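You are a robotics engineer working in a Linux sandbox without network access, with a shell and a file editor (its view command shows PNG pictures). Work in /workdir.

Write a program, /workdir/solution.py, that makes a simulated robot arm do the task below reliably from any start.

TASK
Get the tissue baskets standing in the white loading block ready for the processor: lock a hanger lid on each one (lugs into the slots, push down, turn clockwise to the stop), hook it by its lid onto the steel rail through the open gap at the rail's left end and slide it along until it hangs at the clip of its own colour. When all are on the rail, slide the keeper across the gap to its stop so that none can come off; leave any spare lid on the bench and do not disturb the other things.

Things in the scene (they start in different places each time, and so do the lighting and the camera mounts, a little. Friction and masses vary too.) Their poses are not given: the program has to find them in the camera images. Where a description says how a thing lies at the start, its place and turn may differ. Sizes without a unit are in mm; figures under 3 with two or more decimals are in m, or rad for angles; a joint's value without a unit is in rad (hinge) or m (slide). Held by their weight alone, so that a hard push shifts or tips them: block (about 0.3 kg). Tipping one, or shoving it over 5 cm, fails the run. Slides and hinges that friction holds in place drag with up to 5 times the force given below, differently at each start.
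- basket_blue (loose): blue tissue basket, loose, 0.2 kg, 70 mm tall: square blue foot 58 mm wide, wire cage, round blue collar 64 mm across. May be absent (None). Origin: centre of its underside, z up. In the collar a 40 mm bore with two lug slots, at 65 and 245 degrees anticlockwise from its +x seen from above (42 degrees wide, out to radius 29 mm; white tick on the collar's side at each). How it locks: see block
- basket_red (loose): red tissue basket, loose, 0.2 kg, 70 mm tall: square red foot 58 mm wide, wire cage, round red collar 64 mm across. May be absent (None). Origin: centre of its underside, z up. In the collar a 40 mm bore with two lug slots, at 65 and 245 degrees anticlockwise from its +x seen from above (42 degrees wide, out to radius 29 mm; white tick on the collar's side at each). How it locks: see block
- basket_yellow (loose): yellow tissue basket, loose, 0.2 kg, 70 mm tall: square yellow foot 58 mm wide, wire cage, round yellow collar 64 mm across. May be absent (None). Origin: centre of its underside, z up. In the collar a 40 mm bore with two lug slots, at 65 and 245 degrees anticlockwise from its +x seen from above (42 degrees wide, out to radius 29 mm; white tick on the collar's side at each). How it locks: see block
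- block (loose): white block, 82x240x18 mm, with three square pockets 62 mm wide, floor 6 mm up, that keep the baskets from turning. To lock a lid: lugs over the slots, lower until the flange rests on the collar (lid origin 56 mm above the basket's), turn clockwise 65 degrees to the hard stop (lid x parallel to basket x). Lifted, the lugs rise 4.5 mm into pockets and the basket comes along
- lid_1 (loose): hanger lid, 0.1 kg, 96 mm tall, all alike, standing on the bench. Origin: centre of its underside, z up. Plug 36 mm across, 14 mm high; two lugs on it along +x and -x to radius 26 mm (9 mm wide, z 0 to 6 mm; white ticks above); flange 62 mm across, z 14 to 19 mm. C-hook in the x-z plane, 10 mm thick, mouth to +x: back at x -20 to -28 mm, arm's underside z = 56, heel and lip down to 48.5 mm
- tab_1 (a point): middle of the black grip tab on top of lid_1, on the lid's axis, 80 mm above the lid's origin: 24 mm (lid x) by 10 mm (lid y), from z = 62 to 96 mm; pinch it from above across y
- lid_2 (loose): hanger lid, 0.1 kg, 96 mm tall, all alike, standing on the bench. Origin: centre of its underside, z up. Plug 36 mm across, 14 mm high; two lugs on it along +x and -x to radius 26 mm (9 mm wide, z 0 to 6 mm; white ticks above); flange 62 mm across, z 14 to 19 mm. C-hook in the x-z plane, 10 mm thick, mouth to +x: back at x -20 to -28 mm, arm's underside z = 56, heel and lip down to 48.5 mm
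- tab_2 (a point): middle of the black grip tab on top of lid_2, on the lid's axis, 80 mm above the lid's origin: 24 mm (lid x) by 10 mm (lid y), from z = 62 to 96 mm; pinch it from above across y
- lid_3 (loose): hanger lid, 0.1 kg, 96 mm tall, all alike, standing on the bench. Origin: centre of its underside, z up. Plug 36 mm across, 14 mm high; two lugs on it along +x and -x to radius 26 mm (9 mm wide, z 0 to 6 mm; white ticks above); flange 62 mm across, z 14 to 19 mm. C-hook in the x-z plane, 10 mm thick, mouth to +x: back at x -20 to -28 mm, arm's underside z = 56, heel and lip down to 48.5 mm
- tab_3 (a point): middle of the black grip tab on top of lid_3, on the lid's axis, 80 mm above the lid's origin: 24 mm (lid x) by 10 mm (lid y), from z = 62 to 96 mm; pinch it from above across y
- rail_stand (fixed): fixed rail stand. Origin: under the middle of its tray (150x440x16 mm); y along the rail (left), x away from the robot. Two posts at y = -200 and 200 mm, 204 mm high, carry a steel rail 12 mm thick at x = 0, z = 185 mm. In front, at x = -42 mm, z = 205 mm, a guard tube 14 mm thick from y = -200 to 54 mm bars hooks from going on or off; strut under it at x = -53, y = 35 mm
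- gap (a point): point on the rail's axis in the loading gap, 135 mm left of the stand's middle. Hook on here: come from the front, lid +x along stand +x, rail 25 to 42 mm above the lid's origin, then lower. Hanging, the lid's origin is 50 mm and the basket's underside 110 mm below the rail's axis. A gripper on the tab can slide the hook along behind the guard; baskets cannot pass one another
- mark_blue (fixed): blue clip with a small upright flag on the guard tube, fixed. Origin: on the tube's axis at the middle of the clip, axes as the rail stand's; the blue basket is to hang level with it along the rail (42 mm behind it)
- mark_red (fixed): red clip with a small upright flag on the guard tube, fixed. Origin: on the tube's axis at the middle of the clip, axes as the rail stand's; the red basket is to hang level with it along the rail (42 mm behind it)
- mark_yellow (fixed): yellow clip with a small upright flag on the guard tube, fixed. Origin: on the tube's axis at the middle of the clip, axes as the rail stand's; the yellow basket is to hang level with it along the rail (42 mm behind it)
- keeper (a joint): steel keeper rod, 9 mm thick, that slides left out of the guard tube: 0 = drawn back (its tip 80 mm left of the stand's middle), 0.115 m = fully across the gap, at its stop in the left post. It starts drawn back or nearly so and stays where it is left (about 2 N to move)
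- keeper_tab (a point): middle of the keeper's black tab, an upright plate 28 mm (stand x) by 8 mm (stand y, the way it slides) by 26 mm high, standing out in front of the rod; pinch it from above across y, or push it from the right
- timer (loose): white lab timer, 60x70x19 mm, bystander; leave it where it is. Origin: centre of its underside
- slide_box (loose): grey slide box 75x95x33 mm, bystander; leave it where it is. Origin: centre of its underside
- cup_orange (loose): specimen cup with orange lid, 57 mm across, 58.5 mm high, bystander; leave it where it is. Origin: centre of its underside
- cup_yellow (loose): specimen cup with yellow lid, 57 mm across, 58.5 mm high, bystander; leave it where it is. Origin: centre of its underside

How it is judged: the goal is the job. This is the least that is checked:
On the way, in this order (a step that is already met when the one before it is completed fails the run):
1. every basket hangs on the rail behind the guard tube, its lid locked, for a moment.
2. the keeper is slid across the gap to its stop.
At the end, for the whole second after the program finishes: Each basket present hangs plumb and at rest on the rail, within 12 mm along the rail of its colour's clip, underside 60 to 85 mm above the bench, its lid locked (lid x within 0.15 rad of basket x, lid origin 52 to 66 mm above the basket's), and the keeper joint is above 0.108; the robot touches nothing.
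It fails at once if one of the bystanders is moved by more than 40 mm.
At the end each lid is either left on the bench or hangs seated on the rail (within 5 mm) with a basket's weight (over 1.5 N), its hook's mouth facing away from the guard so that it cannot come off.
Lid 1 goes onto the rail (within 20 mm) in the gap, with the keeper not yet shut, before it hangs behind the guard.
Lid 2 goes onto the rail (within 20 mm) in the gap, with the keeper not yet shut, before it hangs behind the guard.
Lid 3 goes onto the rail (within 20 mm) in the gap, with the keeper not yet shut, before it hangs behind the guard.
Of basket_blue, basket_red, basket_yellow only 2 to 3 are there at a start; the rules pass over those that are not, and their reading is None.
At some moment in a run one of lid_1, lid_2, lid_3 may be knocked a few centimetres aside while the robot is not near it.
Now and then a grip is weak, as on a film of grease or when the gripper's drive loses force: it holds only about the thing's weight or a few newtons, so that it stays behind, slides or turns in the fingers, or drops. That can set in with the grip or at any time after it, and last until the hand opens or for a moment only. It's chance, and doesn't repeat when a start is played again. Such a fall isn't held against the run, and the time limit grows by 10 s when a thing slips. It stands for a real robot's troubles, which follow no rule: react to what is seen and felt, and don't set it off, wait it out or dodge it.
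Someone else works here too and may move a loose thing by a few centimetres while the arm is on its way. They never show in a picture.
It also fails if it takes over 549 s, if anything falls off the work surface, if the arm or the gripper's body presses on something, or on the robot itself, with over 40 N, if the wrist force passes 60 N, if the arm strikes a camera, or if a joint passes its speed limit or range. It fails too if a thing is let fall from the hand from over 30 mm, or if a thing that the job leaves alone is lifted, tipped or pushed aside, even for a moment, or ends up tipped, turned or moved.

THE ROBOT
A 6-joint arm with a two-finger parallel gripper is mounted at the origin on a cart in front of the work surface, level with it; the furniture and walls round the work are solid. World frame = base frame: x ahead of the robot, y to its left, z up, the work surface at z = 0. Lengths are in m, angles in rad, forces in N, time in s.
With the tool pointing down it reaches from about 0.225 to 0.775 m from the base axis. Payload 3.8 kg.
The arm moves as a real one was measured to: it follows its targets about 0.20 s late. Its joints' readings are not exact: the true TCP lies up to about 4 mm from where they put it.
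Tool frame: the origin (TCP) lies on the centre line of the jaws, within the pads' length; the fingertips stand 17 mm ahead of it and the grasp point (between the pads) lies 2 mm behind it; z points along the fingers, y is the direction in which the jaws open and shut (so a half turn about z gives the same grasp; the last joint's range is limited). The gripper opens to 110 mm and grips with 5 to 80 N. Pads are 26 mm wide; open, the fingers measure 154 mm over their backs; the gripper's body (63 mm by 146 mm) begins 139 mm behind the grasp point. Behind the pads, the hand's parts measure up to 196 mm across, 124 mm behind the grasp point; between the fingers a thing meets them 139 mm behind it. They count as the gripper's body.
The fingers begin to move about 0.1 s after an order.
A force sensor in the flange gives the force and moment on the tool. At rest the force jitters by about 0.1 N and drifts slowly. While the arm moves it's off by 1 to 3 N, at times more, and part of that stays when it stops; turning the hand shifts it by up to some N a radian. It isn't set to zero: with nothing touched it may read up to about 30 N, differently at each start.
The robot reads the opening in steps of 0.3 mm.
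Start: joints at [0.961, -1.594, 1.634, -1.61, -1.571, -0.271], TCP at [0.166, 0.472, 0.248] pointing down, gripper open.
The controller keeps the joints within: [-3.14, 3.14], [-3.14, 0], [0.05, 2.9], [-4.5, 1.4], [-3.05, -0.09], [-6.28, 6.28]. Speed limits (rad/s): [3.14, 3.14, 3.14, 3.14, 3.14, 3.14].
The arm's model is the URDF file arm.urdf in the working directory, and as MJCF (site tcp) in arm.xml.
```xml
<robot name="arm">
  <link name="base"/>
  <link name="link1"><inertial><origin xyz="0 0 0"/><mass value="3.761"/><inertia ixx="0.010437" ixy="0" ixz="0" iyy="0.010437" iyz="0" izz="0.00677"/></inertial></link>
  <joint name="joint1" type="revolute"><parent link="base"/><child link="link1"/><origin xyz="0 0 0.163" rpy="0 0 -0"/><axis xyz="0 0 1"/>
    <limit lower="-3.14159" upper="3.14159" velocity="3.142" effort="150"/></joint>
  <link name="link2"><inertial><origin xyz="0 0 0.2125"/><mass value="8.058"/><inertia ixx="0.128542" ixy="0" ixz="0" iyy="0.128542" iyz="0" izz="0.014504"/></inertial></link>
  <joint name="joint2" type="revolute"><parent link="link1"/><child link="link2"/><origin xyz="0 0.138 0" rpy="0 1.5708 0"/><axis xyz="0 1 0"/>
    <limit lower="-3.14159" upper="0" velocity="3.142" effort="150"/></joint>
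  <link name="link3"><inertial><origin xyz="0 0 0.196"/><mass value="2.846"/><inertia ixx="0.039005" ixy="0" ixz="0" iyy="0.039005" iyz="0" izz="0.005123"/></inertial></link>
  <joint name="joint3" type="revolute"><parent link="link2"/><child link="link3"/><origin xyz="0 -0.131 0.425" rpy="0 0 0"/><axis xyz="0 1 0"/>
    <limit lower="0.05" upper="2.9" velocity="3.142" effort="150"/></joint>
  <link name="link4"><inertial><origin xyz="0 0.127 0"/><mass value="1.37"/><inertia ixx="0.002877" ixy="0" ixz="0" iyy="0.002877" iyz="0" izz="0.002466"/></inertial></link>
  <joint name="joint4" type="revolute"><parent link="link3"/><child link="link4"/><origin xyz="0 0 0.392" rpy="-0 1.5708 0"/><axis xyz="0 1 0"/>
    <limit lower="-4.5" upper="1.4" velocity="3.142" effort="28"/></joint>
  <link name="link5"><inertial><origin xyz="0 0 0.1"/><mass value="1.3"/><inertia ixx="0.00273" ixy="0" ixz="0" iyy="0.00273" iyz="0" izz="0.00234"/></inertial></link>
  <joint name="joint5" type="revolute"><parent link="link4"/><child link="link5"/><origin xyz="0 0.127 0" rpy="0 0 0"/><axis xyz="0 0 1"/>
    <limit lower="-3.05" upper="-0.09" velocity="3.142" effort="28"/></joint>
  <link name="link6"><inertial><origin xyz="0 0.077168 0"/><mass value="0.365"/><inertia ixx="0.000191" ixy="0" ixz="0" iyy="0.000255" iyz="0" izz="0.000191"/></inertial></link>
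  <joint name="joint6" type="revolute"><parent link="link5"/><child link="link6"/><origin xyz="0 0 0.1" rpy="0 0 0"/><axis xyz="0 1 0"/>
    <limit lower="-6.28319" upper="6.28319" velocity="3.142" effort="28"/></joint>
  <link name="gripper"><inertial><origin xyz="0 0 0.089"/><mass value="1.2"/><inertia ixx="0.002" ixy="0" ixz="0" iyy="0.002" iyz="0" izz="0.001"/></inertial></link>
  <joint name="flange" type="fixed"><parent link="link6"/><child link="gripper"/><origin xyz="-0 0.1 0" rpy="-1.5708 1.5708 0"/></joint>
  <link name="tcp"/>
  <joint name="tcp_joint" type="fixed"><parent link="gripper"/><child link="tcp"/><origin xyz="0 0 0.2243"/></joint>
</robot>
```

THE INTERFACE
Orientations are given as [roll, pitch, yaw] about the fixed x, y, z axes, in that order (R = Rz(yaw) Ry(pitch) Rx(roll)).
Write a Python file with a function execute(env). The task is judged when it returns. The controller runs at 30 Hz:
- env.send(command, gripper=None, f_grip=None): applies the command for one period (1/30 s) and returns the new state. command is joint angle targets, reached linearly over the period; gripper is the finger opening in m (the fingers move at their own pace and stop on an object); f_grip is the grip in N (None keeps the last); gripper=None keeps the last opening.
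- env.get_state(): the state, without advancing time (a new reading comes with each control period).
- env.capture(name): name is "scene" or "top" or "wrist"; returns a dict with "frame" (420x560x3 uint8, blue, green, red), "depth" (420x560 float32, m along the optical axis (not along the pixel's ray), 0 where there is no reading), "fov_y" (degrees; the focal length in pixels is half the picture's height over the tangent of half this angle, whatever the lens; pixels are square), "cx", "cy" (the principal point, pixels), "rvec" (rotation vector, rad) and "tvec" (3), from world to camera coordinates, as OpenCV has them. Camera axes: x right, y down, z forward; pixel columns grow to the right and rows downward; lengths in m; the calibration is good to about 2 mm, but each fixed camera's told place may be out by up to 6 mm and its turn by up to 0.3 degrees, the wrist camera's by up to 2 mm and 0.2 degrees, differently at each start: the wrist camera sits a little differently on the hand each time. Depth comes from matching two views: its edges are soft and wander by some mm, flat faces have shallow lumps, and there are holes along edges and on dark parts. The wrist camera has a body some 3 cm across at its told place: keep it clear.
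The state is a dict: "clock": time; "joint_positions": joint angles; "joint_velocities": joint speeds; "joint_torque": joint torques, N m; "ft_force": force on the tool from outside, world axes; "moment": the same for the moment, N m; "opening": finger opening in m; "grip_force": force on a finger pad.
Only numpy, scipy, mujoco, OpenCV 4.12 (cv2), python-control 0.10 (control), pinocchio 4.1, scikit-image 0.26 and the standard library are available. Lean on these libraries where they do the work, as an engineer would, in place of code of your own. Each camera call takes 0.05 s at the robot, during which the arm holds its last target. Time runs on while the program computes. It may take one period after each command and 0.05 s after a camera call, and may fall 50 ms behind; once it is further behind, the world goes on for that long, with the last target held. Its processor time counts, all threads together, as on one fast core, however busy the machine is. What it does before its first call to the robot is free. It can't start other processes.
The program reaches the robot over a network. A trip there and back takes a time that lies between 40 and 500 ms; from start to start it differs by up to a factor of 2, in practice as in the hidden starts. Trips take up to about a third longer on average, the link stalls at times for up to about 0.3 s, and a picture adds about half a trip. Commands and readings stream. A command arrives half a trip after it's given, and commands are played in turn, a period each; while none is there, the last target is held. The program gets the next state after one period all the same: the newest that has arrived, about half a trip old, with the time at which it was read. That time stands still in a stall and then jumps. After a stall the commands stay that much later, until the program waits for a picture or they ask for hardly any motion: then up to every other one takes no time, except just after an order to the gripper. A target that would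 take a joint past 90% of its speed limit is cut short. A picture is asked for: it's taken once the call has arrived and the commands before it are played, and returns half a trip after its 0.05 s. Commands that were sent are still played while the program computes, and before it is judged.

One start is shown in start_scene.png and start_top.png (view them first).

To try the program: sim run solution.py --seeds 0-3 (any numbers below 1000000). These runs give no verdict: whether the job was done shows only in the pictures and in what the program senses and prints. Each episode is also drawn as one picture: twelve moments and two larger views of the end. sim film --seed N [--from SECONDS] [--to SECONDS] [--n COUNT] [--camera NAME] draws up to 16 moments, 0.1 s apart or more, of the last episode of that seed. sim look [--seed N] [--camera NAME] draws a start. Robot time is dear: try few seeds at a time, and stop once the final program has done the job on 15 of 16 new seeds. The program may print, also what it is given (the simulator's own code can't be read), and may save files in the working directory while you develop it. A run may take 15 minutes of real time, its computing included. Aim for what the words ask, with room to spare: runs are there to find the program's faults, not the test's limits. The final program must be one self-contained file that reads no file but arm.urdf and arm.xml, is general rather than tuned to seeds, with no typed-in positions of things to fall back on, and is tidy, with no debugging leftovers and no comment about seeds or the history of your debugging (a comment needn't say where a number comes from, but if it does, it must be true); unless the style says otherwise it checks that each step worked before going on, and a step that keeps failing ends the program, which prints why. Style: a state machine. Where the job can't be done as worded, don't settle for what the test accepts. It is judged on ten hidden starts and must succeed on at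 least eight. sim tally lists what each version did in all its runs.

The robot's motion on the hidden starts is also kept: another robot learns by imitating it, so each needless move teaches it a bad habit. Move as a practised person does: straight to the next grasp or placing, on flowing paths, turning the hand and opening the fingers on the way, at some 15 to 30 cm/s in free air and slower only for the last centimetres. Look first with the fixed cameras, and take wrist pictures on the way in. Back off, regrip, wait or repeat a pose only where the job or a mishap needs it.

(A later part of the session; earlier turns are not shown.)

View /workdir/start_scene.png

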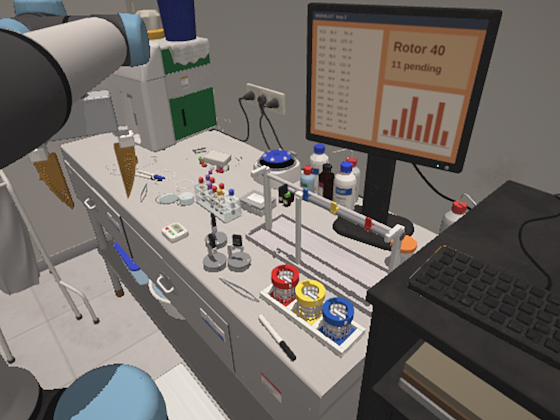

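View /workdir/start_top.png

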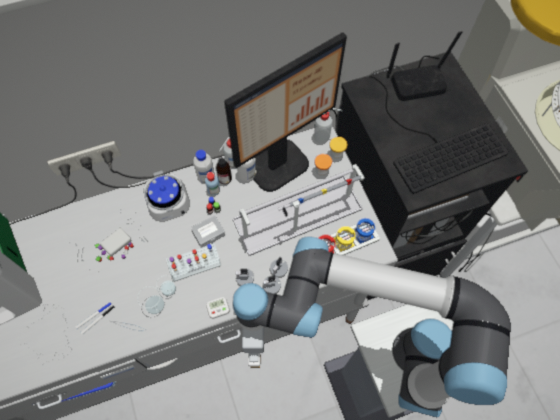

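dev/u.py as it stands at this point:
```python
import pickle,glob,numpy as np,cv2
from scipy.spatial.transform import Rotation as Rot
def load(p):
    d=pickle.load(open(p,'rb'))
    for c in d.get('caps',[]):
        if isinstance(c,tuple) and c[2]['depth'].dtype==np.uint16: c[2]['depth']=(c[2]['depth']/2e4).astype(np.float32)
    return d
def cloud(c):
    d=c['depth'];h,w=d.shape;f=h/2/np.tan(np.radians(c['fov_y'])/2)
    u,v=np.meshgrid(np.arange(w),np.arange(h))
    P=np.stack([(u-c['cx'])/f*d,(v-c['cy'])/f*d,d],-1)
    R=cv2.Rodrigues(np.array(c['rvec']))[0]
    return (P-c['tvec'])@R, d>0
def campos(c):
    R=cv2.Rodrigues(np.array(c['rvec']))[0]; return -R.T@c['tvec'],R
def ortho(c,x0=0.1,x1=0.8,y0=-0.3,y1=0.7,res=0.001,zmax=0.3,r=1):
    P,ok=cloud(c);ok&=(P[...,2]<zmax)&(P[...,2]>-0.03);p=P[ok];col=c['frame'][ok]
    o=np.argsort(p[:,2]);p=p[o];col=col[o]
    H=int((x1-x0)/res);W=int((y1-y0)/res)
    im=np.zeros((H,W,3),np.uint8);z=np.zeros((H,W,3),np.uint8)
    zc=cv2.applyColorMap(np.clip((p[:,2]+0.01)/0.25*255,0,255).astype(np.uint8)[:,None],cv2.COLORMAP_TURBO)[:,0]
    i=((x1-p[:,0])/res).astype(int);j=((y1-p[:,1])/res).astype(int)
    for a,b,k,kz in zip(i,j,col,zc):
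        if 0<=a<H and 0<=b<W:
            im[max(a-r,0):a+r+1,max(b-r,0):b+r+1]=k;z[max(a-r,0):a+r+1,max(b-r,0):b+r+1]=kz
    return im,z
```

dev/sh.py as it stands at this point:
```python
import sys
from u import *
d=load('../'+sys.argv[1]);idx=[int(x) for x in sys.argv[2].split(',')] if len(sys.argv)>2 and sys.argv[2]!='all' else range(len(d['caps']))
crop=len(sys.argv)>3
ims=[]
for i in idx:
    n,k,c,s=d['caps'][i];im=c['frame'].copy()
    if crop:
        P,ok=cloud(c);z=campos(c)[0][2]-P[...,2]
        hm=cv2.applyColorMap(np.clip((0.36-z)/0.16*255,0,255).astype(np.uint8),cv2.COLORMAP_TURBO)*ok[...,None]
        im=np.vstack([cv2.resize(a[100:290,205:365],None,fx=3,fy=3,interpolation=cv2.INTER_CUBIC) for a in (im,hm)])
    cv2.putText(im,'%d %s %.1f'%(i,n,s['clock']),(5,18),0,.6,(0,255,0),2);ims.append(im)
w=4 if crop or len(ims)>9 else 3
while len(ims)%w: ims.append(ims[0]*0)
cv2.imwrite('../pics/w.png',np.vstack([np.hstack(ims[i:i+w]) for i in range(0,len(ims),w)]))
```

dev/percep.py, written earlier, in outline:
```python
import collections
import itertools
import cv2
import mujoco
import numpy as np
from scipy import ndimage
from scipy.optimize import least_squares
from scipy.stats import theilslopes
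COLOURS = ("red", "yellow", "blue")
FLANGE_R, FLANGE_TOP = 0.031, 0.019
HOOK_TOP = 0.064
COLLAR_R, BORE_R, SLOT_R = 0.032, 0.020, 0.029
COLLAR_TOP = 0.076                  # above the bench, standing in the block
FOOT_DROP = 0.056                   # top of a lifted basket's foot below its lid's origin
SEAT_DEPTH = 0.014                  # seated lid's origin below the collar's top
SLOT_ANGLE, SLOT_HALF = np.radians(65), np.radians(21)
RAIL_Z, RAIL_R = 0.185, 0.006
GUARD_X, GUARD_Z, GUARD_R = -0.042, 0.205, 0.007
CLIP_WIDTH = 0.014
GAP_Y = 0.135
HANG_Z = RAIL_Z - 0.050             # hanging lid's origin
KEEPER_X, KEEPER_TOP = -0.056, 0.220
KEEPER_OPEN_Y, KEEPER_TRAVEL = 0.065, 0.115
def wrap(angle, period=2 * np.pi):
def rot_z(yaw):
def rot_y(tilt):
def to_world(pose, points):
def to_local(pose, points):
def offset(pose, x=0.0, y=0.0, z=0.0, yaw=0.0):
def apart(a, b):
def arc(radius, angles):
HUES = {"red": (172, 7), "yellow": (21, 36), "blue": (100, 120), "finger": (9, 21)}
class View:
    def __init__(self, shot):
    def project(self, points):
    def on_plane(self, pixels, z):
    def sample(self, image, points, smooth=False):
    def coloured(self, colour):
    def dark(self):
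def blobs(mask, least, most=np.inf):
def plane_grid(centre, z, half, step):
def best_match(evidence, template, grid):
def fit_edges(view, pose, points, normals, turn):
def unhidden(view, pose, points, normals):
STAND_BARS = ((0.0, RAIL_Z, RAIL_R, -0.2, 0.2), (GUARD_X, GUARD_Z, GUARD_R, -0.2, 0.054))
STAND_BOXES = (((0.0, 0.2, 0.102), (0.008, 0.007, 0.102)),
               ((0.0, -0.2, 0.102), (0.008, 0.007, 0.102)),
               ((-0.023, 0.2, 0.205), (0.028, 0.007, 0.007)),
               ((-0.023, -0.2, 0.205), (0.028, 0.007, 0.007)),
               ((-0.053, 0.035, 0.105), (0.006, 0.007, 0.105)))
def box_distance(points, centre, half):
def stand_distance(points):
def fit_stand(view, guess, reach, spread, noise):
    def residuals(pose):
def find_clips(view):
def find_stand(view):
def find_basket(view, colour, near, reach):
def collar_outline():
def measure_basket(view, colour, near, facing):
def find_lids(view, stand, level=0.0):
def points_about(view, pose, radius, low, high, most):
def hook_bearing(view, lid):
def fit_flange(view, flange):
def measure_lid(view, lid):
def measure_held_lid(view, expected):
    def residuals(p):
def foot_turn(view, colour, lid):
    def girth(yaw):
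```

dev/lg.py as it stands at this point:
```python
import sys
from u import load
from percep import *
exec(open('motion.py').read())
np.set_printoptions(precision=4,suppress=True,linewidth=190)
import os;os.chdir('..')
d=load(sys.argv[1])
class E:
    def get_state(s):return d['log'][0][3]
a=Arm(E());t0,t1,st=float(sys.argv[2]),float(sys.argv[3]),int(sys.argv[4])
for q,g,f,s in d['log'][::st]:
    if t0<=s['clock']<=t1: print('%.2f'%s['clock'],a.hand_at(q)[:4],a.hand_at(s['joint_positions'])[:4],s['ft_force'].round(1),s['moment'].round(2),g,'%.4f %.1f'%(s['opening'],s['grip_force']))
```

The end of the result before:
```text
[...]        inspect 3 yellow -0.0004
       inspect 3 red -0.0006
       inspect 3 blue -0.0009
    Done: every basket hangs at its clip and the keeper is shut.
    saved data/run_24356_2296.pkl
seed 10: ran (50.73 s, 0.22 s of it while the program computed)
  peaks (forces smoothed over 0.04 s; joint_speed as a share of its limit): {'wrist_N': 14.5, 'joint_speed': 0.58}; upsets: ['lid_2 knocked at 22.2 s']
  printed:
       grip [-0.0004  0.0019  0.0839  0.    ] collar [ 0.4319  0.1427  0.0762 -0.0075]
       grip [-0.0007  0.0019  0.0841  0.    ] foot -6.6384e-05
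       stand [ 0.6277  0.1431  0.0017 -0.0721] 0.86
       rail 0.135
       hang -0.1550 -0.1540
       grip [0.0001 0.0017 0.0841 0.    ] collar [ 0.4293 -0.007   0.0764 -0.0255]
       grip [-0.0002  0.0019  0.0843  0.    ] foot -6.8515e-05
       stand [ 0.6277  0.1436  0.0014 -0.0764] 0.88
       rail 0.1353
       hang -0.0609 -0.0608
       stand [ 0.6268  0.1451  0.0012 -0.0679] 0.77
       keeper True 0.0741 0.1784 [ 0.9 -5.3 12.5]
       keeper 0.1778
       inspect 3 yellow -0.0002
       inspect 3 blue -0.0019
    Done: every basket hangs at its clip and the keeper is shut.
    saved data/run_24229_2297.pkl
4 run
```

```bash
cd /workdir/dev; cat > inj.py <<'E'

def fault_execute(env, plan):
    """plan: list of (state name, nth entry, kind, delay in periods)"""
    j=Job(env);arm=j.arm;count=collections.Counter();real=env.send;f={'at':None,'n':0}
    def send(q,g=None,fg=None):
        if f['at'] is not None:
            f['at']-=1
            if -f['n']<=f['at']<0 and g==0.0: g=0.0125
        return real(q,g,fg)
    env.send=send
    state=j.survey
    while state:
        n=state.__name__;count[n]+=1;undo=None
        if j.failures: print('  >',round(arm.state['clock'],1),n)
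        for s,k,kind,x in plan:
            if s==n and k==count[n]:
                print('  INJECT',s,kind,x)
                if kind=='drop': f.update(at=x[0],n=x[1])
                if kind=='short': j.collar[3]+=x;undo=lambda:j.collar.__setitem__(3,j.collar[3]-x);x0=x;undo=lambda x0=x0:j.collar.__setitem__(3,j.collar[3]-x0)
                if kind=='offclip': j.clips[j.colour]+=x;undo=lambda x0=x,c=j.colour:j.clips.__setitem__(c,j.clips[c]-x0)
                if kind=='fake': j.lid=offset(j.stand,y=j.clips[min(j.hung,key=j.clips.get)],z=HANG_Z);j.colour=min(j.hung,key=j.clips.get);j.failures['x']=1;state=j.approach_hanging
                if kind=='lean':
                    old=j.room;j.room=lambda h,o:0.0 if abs(h[4]-x)>.01 else 1.0;undo=lambda:setattr(j,'room',old)
        state=state()
        if undo: undo()
def execute(env):
    try: fault_execute(env,PLAN)
    except Abort as e: print('Stopped',e)
E
mk(){ (cat full.py; echo "PLAN=$2"; cat inj.py rec.py) | grep -v "print('   " > $1.py; }
mk fa "[('carry_lid',1,'drop',(0,14)),('carry_basket',1,'drop',(0,22)),('slide',2,'drop',(15,14)),('inspect',1,'fake',0)]"
mk fb "[('lock_lid',1,'short',0.3),('slide',1,'offclip',0.02),('grasp_lid',3,'lean',0.3)]"
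cd ..; rm data/run_23[1-6]*; for p in "fa 2" "fb 3"; do set -- $p; sim run dev/$1.py --seeds $2 > /tmp/$1.txt & done; wait; cat /tmp/fa.txt /tmp/fb.txt
```

```text
seed 2: ran (81.91 s, 0.25 s of it while the program computed)
  peaks (forces smoothed over 0.04 s; joint_speed as a share of its limit): {'wrist_N': 32.45, 'joint_speed': 0.65}; upsets: ['lid_1 was moved 19 mm at 2.9 s', 'lid_3 knocked at 58.8 s']
  printed:
      INJECT carry_lid drop (0, 14)
    6.1 s: the lid slipped out of the fingers
      > 6.1 let_go
      > 6.1 assess
      > 7.3 choose
      > 7.3 approach_lid
      > 8.8 grasp_lid
      > 10.4 carry_lid
      > 13.6 insert_lid
      > 15.6 lock_lid
      > 17.8 carry_basket
      INJECT carry_basket drop (0, 22)
    19.3 s: the basket slipped out of the fingers
      > 19.3 let_go
      > 19.3 assess
      > 20.1 approach_lid
      > 21.9 grasp_lid
      > 23.7 reseat_lid
      > 24.2 lock_lid
      > 25.0 carry_basket
      > 27.8 hook_on
      > 29.7 slide
      > 31.9 leave_hanging
      > 33.0 choose
      > 33.0 approach_lid
      > 36.1 grasp_lid
      > 37.8 carry_lid
      > 40.2 insert_lid
      > 42.2 lock_lid
      > 44.4 carry_basket
      > 46.9 hook_on
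      > 48.8 slide
      INJECT slide drop (15, 14)
      > 50.5 leave_hanging
      > 51.5 choose
      > 51.5 approach_keeper
      > 53.4 shut_keeper
      > 58.7 inspect
      INJECT inspect fake 0
      > 60.4 assess
      > 61.0 grasp_lid
      > 62.9 slide
      > 63.8 leave_hanging
    64.8 s: the basket does not hang at its clip
      > 64.8 let_go
      > 66.0 assess
      > 66.6 grasp_lid
      > 68.3 slide
      > 69.0 leave_hanging
    70.0 s: the basket does not hang at its clip
      > 70.0 let_go
      > 71.2 assess
      > 71.8 grasp_lid
      > 73.5 slide
      > 74.1 leave_hanging
    75.2 s: the basket does not hang at its clip
      > 75.2 let_go
      > 76.3 assess
      > 77.0 grasp_lid
      > 78.7 slide
      > 79.3 leave_hanging
    80.3 s: the basket does not hang at its clip
    Stopped the basket does not hang at its clip (4 times)
    saved data/run_24856_2388.pkl
seed 2 drawn, picture: /workdir/pics/film_36_2.png
1 run
seed 3: ran (75.8 s, 0.29 s of it while the program computed)
  peaks (forces smoothed over 0.04 s; joint_speed as a share of its limit): {'wrist_N': 39.47, 'joint_speed': 0.55}; upsets: ['lid_1 was moved 25 mm at 2.6 s', 'lid_3 knocked at 36.8 s']
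  printed:
      INJECT lock_lid short 0.3
    16.2 s: the lid is not turned to its stop
      > 16.2 put_back
      > 20.0 lock_lid
      > 21.4 carry_basket
      > 24.4 hook_on
      > 26.7 slide
      INJECT slide offclip 0.02
      > 28.8 leave_hanging
    29.9 s: the basket does not hang at its clip
      > 29.9 let_go
      > 31.1 assess
      > 31.9 grasp_lid
      > 33.6 slide
      > 34.1 leave_hanging
      > 35.2 choose
      > 35.2 approach_lid
      > 38.2 grasp_lid
      INJECT grasp_lid lean 0.3
      > 40.1 carry_lid
      > 42.9 insert_lid
      > 44.9 lock_lid
    47.1 s: the tab needs a better grip for the rail
      > 47.1 let_go
      > 48.4 assess
      > 49.1 approach_lid
      > 50.6 grasp_lid
      > 52.3 reseat_lid
      > 52.9 lock_lid
      > 53.2 carry_basket
      > 55.5 hook_on
    57.6 s: the hook does not find the rail
      > 57.6 back_out
      > 58.3 let_go
      > 59.5 assess
      > 60.3 grasp_lid
      > 62.0 slide
      > 63.1 leave_hanging
      > 64.3 choose
      > 64.3 approach_keeper
      > 66.1 shut_keeper
      > 71.9 inspect
    Done: every basket hangs at its clip and the keeper is shut.
    saved data/run_24768_2390.pkl
seed 3 drawn, picture: /workdir/pics/film_35_3.png
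1 run
```

```bash
cd /workdir/dev; python pl.py data/run_24768_2390.pkl 12 64; cp ../pics/p.png ../pics/p2.png; python pl.py data/run_24856_2388.pkl 44 82; python - <<'E'
from u import load
for f in ('run_24768_2390','run_24856_2388'): print([(i,c[0][0],round(c[3]['clock'],1)) for i,c in enumerate(load('../data/%s.pkl'%f)['caps'])])
E
python sh.py data/run_24768_2390.pkl 10,11,14,15 c; cp ../pics/w.png ../pics/w2.png; python sh.py data/run_24856_2388.pkl 11,21,22,24 c
```

View /workdir/pics/p2.png

View /workdir/pics/w2.png

View /workdir/pics/w.png

```text
[(0, 's', 0.5), (1, 'w', 1.3), (2, 'w', 4.1), (3, 'w', 8.3), (4, 'w', 16.2), (5, 'w', 24.4), (6, 'w', 29.9), (7, 'w', 31.9), (8, 'w', 35.2), (9, 'w', 38.2), (10, 'w', 42.9), (11, 'w', 49.1), (12, 'w', 50.6), (13, 'w', 55.5), (14, 'w', 58.3), (15, 'w', 60.3), (16, 'w', 64.3), (17, 'w', 66.1), (18, 'w', 71.9), (19, 's', 72.6), (20, 's', 73.5), (21, 's', 74.2)]
[(0, 's', 0.4), (1, 'w', 1.1), (2, 'w', 3.3), (3, 'w', 6.7), (4, 's', 7.3), (5, 'w', 8.8), (6, 'w', 13.6), (7, 'w', 20.1), (8, 'w', 21.9), (9, 'w', 27.8), (10, 'w', 33.0), (11, 'w', 36.1), (12, 'w', 40.2), (13, 'w', 46.9), (14, 'w', 51.5), (15, 'w', 53.4), (16, 'w', 58.7), (17, 'w', 61.0), (18, 'w', 64.8), (19, 'w', 66.6), (20, 'w', 70.0), (21, 'w', 71.8), (22, 'w', 75.2), (23, 'w', 77.0), (24, 'w', 80.3)]
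```

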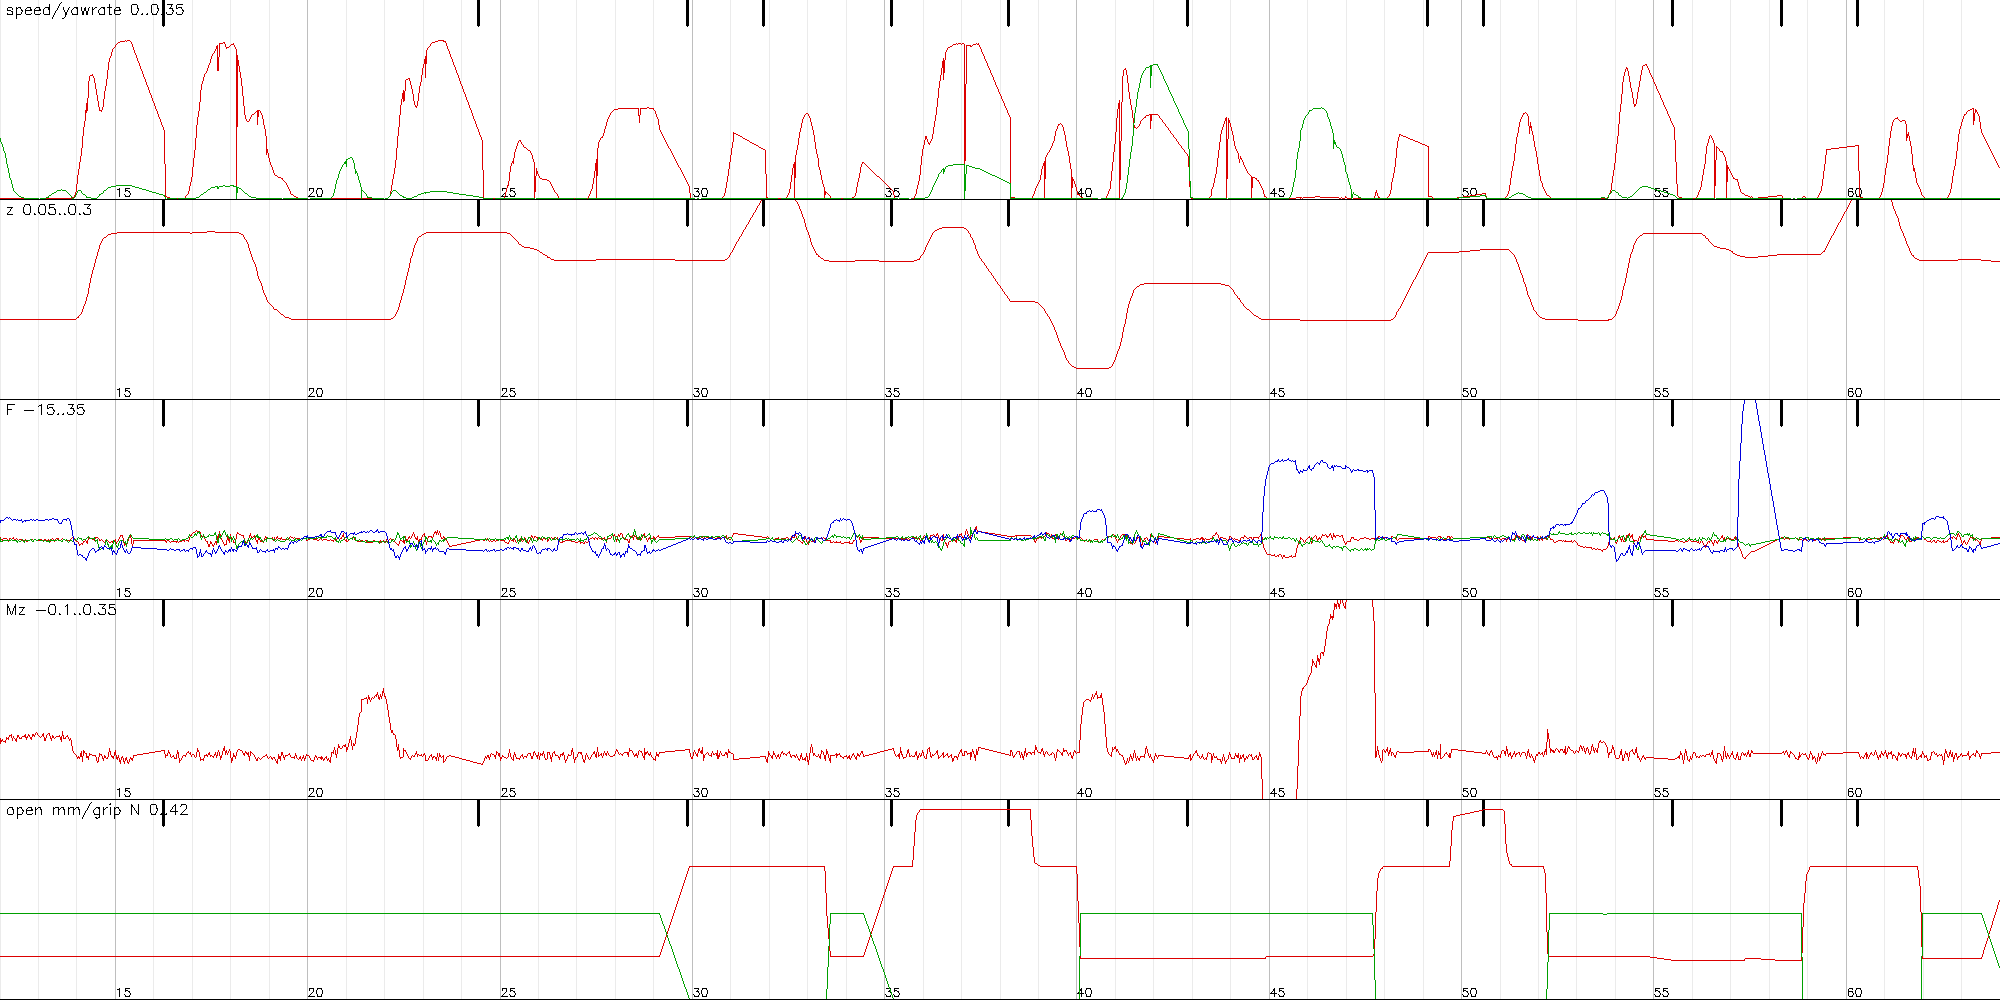

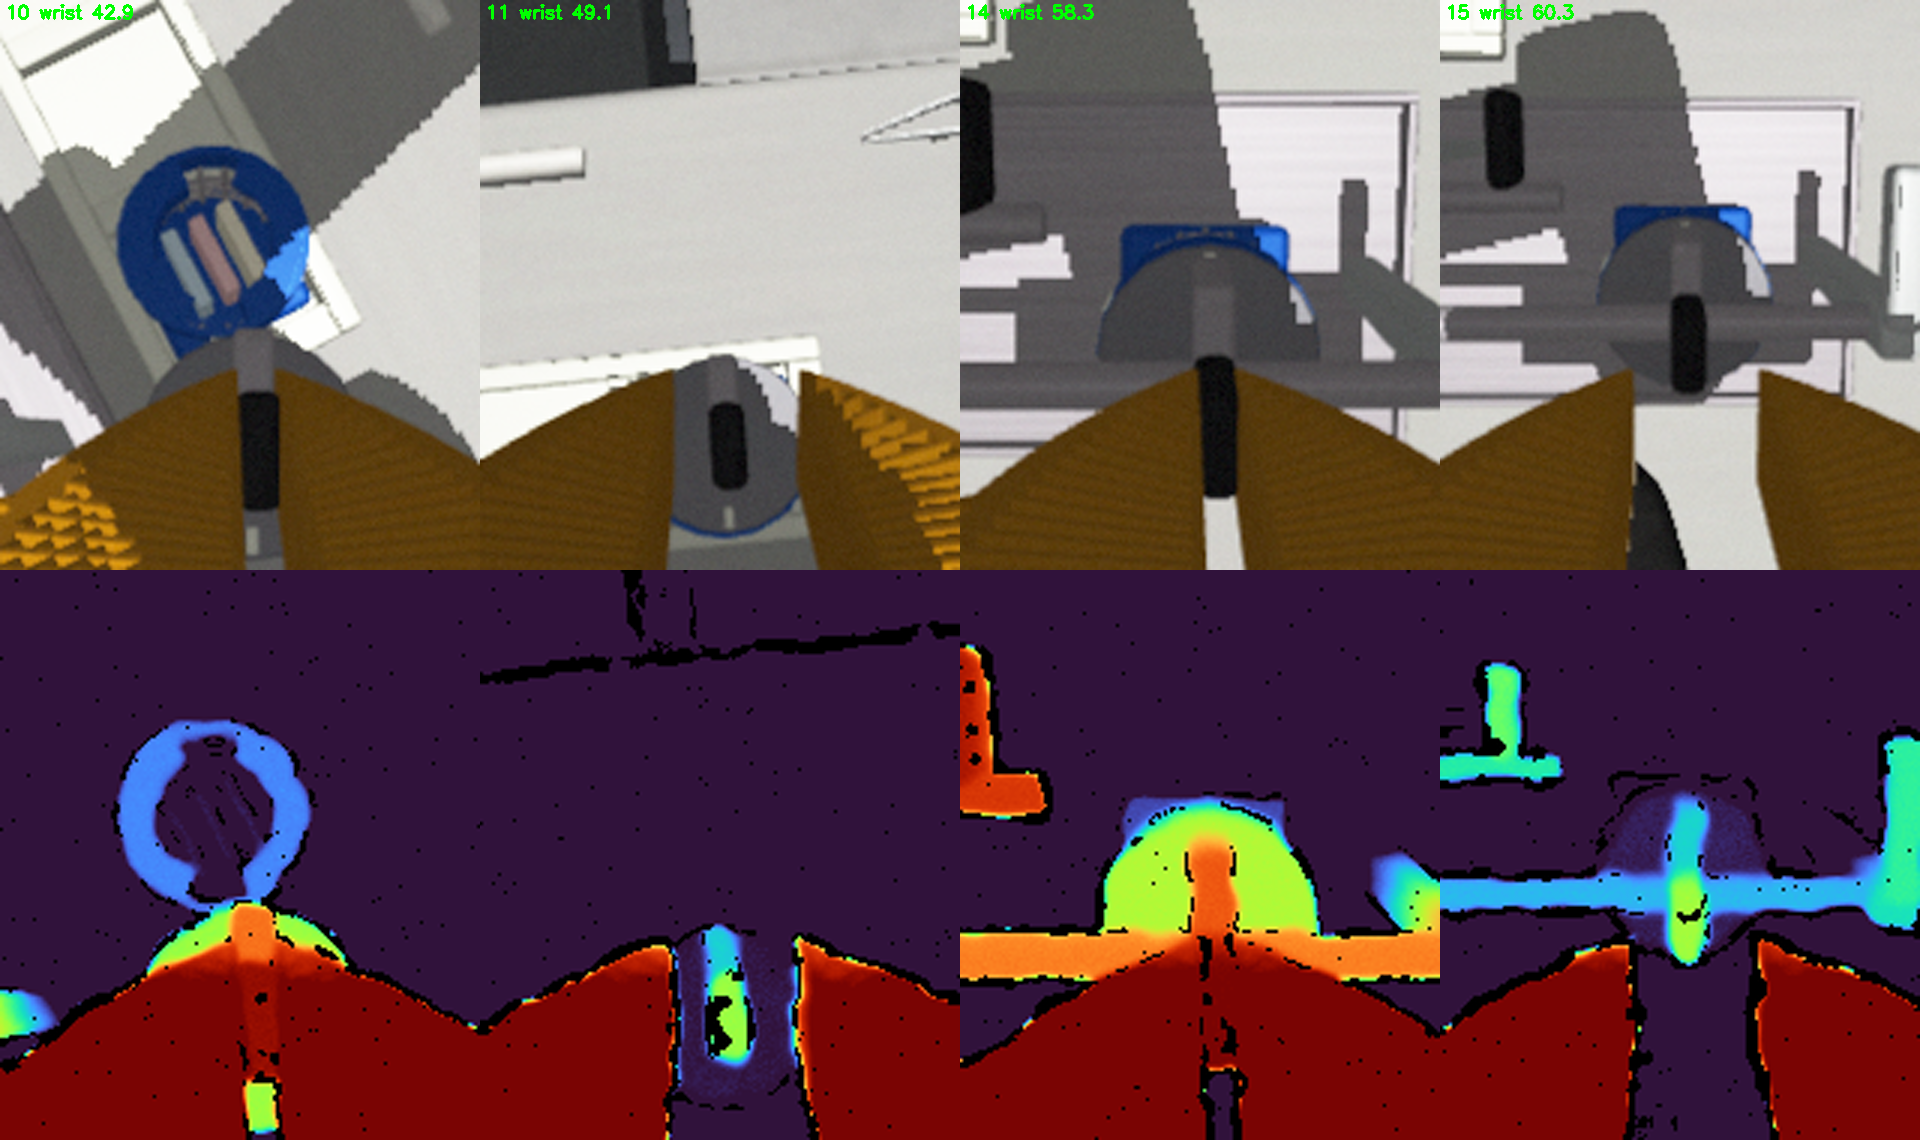

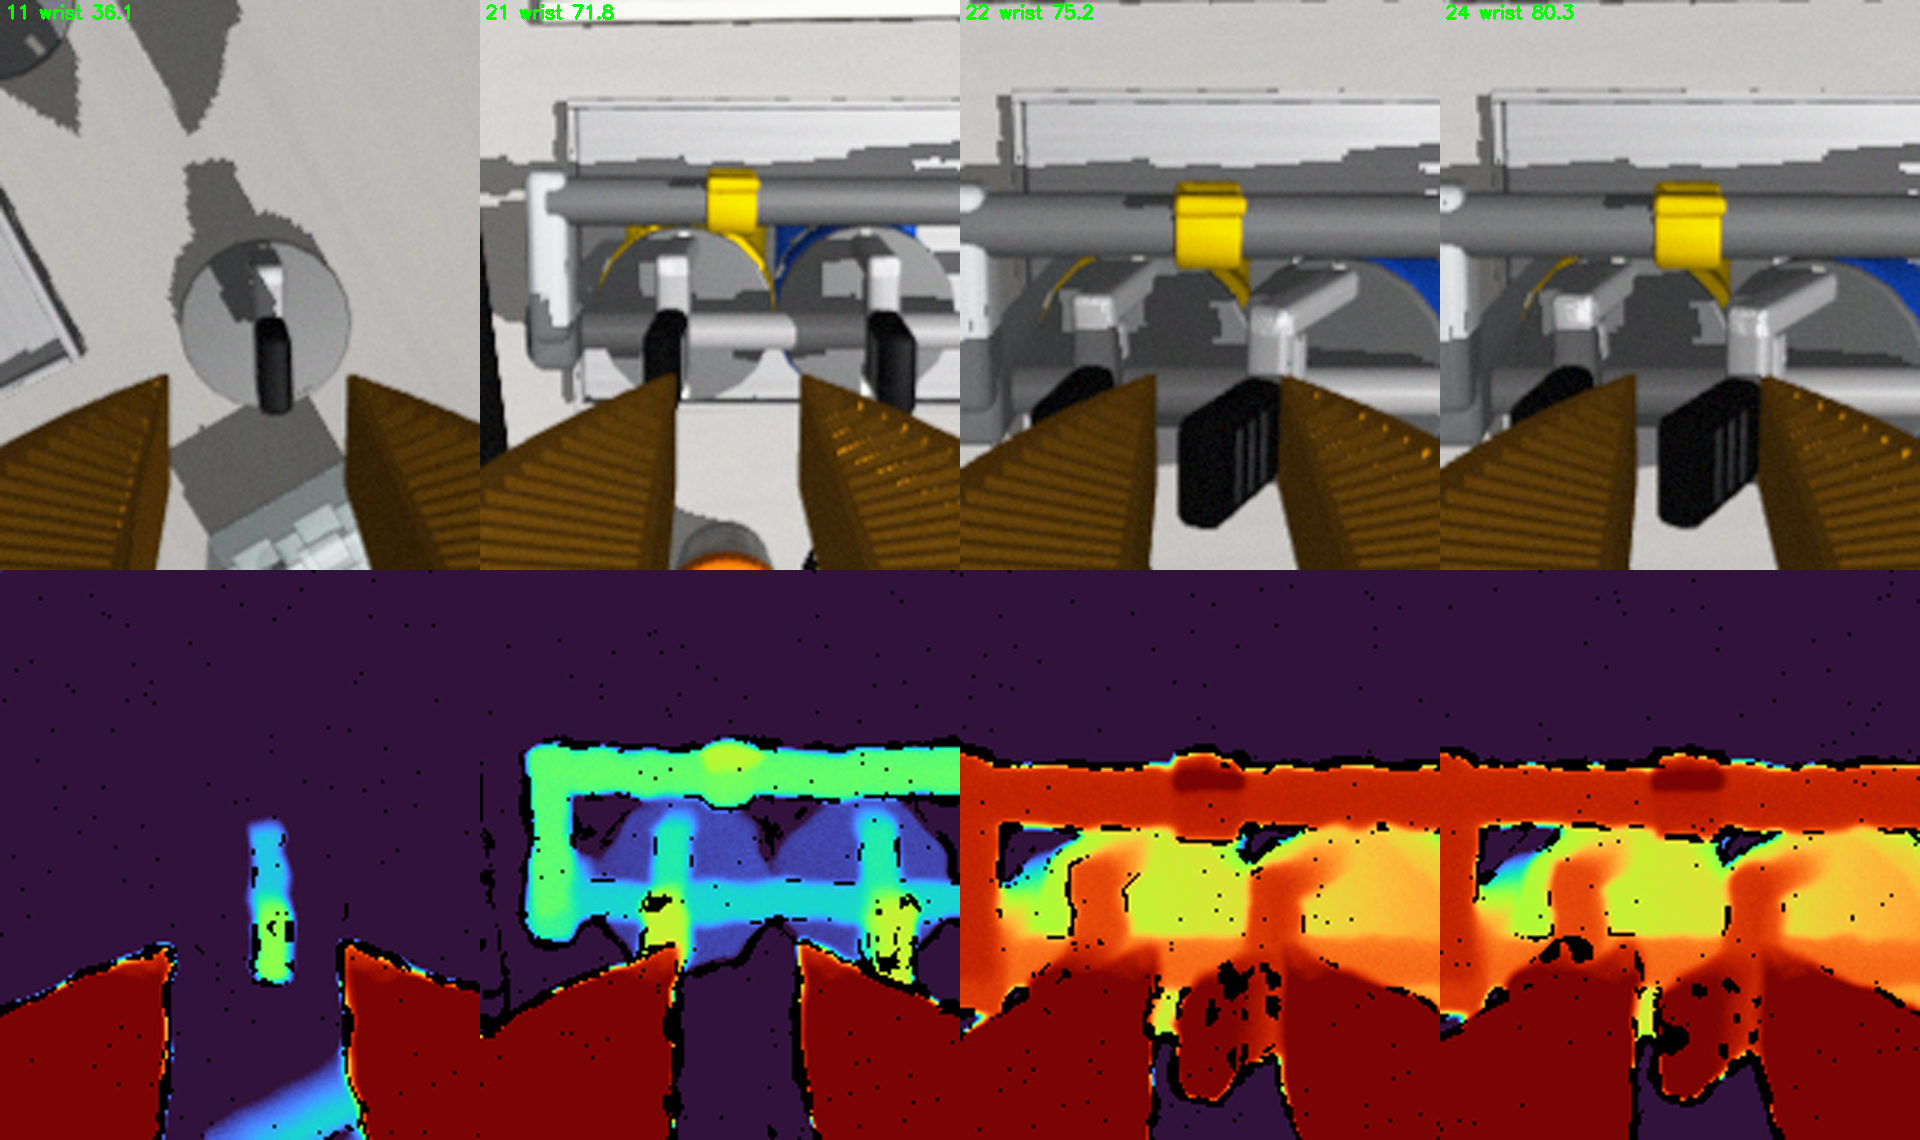

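```bash
cd /workdir/dev; python sh.py data/run_24768_2390.pkl 5,12,13,14 c; cat > t9.py <<'E'
from u import load,glob
from percep import *
import os,time
exec(open('motion.py').read());os.chdir('..')
np.set_printoptions(precision=4,suppress=True,linewidth=170)
d=load('data/run_24768_2390.pkl')
class E:
    def get_state(s):return d['log'][0][3]
a=Arm(E());a.state=d['caps'][1][3];a.learn_mount(View(d['caps'][1][2]));st,cl=find_stand(View(d['caps'][0][2]))
for i in (4,5,13,14):
    v=View(d['caps'][i][2]);h=a.hand_in(v);e=offset(h[:4],z=-.084);m=measure_held_lid(v,e);g=st.copy();g[2]=v.bench
    r=fit_stand(v,g,0.015,np.array([.006,.006,.001,.02]),0.0012)
    print(i,h,m and (to_local(e,m[0][:3]),m[1]),r,to_local(r[0],h[:3]))
E
python t9.py; python lg.py data/run_24768_2390.pkl 56.5 57.7 2; cd ..; sim film --seed 3 --from 55.5 --to 58 --n 4 --camera scene
```

View /workdir/pics/w.png

```text
4 [ 0.531   0.2869  0.2587 -0.0022  0.0008] (array([ 0.0004, -0.0005, -0.0006]), 0.0) (array([0.6004, 0.1482, 0.004 , 0.0065]), np.float64(0.8356890459363958)) [-0.0686  0.1392  0.2547]
5 [0.5312 0.2813 0.2594 0.0063 0.0008] (array([ 0.0004, -0.0006, -0.0006]), 0.0) (array([0.5998, 0.154 , 0.0036, 0.0075]), np.float64(0.7975567190226877)) [-0.0677  0.1279  0.2558]
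13 [0.5298 0.2778 0.2586 0.0052 0.0008] (array([-0.0009, -0.0007, -0.0003]), 0.0) (array([0.6001, 0.1453, 0.0039, 0.0065]), np.float64(0.8544520547945206)) [-0.0695  0.133   0.2547]
14 [ 0.6005  0.2816  0.2295  0.0041 -0.0025] (array([-0.0024, -0.0013, -0.0065]), 0.0) (array([0.5991, 0.1472, 0.0036, 0.0091]), np.float64(0.8599105812220567)) [0.0027 0.1344 0.2259]
56.52 [0.6005 0.2815 0.2315 0.0042] [0.5613 0.2811 0.2443 0.0046] [-0.2  0.3 -3.3] [-0.   -0.05  0.01] 0.0 0.0082 18.0
56.58 [0.6005 0.2815 0.2291 0.0042] [0.5675 0.2812 0.2419 0.0044] [ 0.1  0.5 -2.8] [ 0.   -0.05 -0.01] 0.0 0.0082 18.0
56.62 [0.6005 0.2815 0.2268 0.0042] [0.5705 0.2813 0.2411 0.0043] [-0.1  0.6 -3. ] [-0.01 -0.05 -0.02] 0.0 0.0082 18.0
56.72 [0.6005 0.2815 0.2247 0.0042] [0.5791 0.2814 0.2397 0.0042] [ 0.4 -0.4 -3.1] [ 0.   -0.06  0.  ] 0.0 0.0082 18.0
56.77 [0.6005 0.2815 0.2235 0.0042] [0.584  0.2814 0.2394 0.0042] [ 1.4 -1.1 -2.5] [-0.02 -0.05 -0.02] 0.0 0.0082 18.0
56.84 [0.6005 0.2815 0.2232 0.0042] [0.5892 0.2815 0.2389 0.0041] [ 1.  -0.4 -2.8] [-0.01 -0.09  0.02] 0.0 0.0082 18.0
56.90 [0.6005 0.2815 0.2232 0.0042] [0.593  0.2815 0.2381 0.0041] [ 0.5  0.  -2.8] [-0.02 -0.15 -0.01] 0.0 0.0082 18.0
56.92 [0.6005 0.2815 0.2232 0.0042] [0.5944 0.2815 0.2377 0.0041] [ 0.6  0.3 -2.3] [ 0.   -0.19  0.  ] 0.0 0.0082 18.0
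57.03 [0.6005 0.2815 0.2232 0.0042] [0.5981 0.2815 0.2348 0.004 ] [ 0.6 -0.7 -2. ] [-0.01 -0.08  0.01] 0.0 0.0082 18.0
57.12 [0.6005 0.2815 0.2232 0.0042] [0.5994 0.2815 0.2321 0.0041] [ 1.2 -0.4 -2.2] [-0.02 -0.06 -0.01] 0.0 0.0082 18.0
57.17 [0.6005 0.2815 0.2232 0.0042] [0.5998 0.2815 0.2305 0.0041] [ 0.1 -0.1 -1.6] [-0.01 -0.    0.  ] 0.0 0.0082 18.0
57.25 [0.6005 0.2815 0.2233 0.0042] [0.6007 0.2816 0.2292 0.0041] [-2.2 -1.3 21.9] [-0.4   0.98 -0.01] 0.0 0.0082 18.0
57.32 [0.6004 0.2815 0.2244 0.0041] [0.6011 0.2817 0.2287 0.0042] [-3.8 -1.2 31.6] [-0.53  1.48  0.  ] 0.0 0.0082 18.1
57.38 [0.6003 0.2815 0.2273 0.0041] [0.6014 0.2817 0.2283 0.0042] [-4.3 -2.  36.2] [-0.58  1.67  0.  ] 0.0 0.0085 18.1
57.45 [0.6001 0.2815 0.2302 0.0041] [0.6016 0.2818 0.228  0.0042] [-3.3 -1.7 37.5] [-0.56  1.39  0.01] 0.0 0.0085 18.1
57.52 [0.6001 0.2815 0.2315 0.0041] [0.6017 0.2818 0.2279 0.0042] [-2.7 -2.3 36.2] [-0.57  1.13 -0.  ] 0.0 0.0085 18.1
57.58 [0.6001 0.2815 0.2317 0.0041] [0.6018 0.2818 0.2277 0.0042] [-2.6 -1.7 39.5] [-0.59  1.23  0.  ] 0.0 0.0085 18.1
picture: /workdir/pics/part_6_3.png
```

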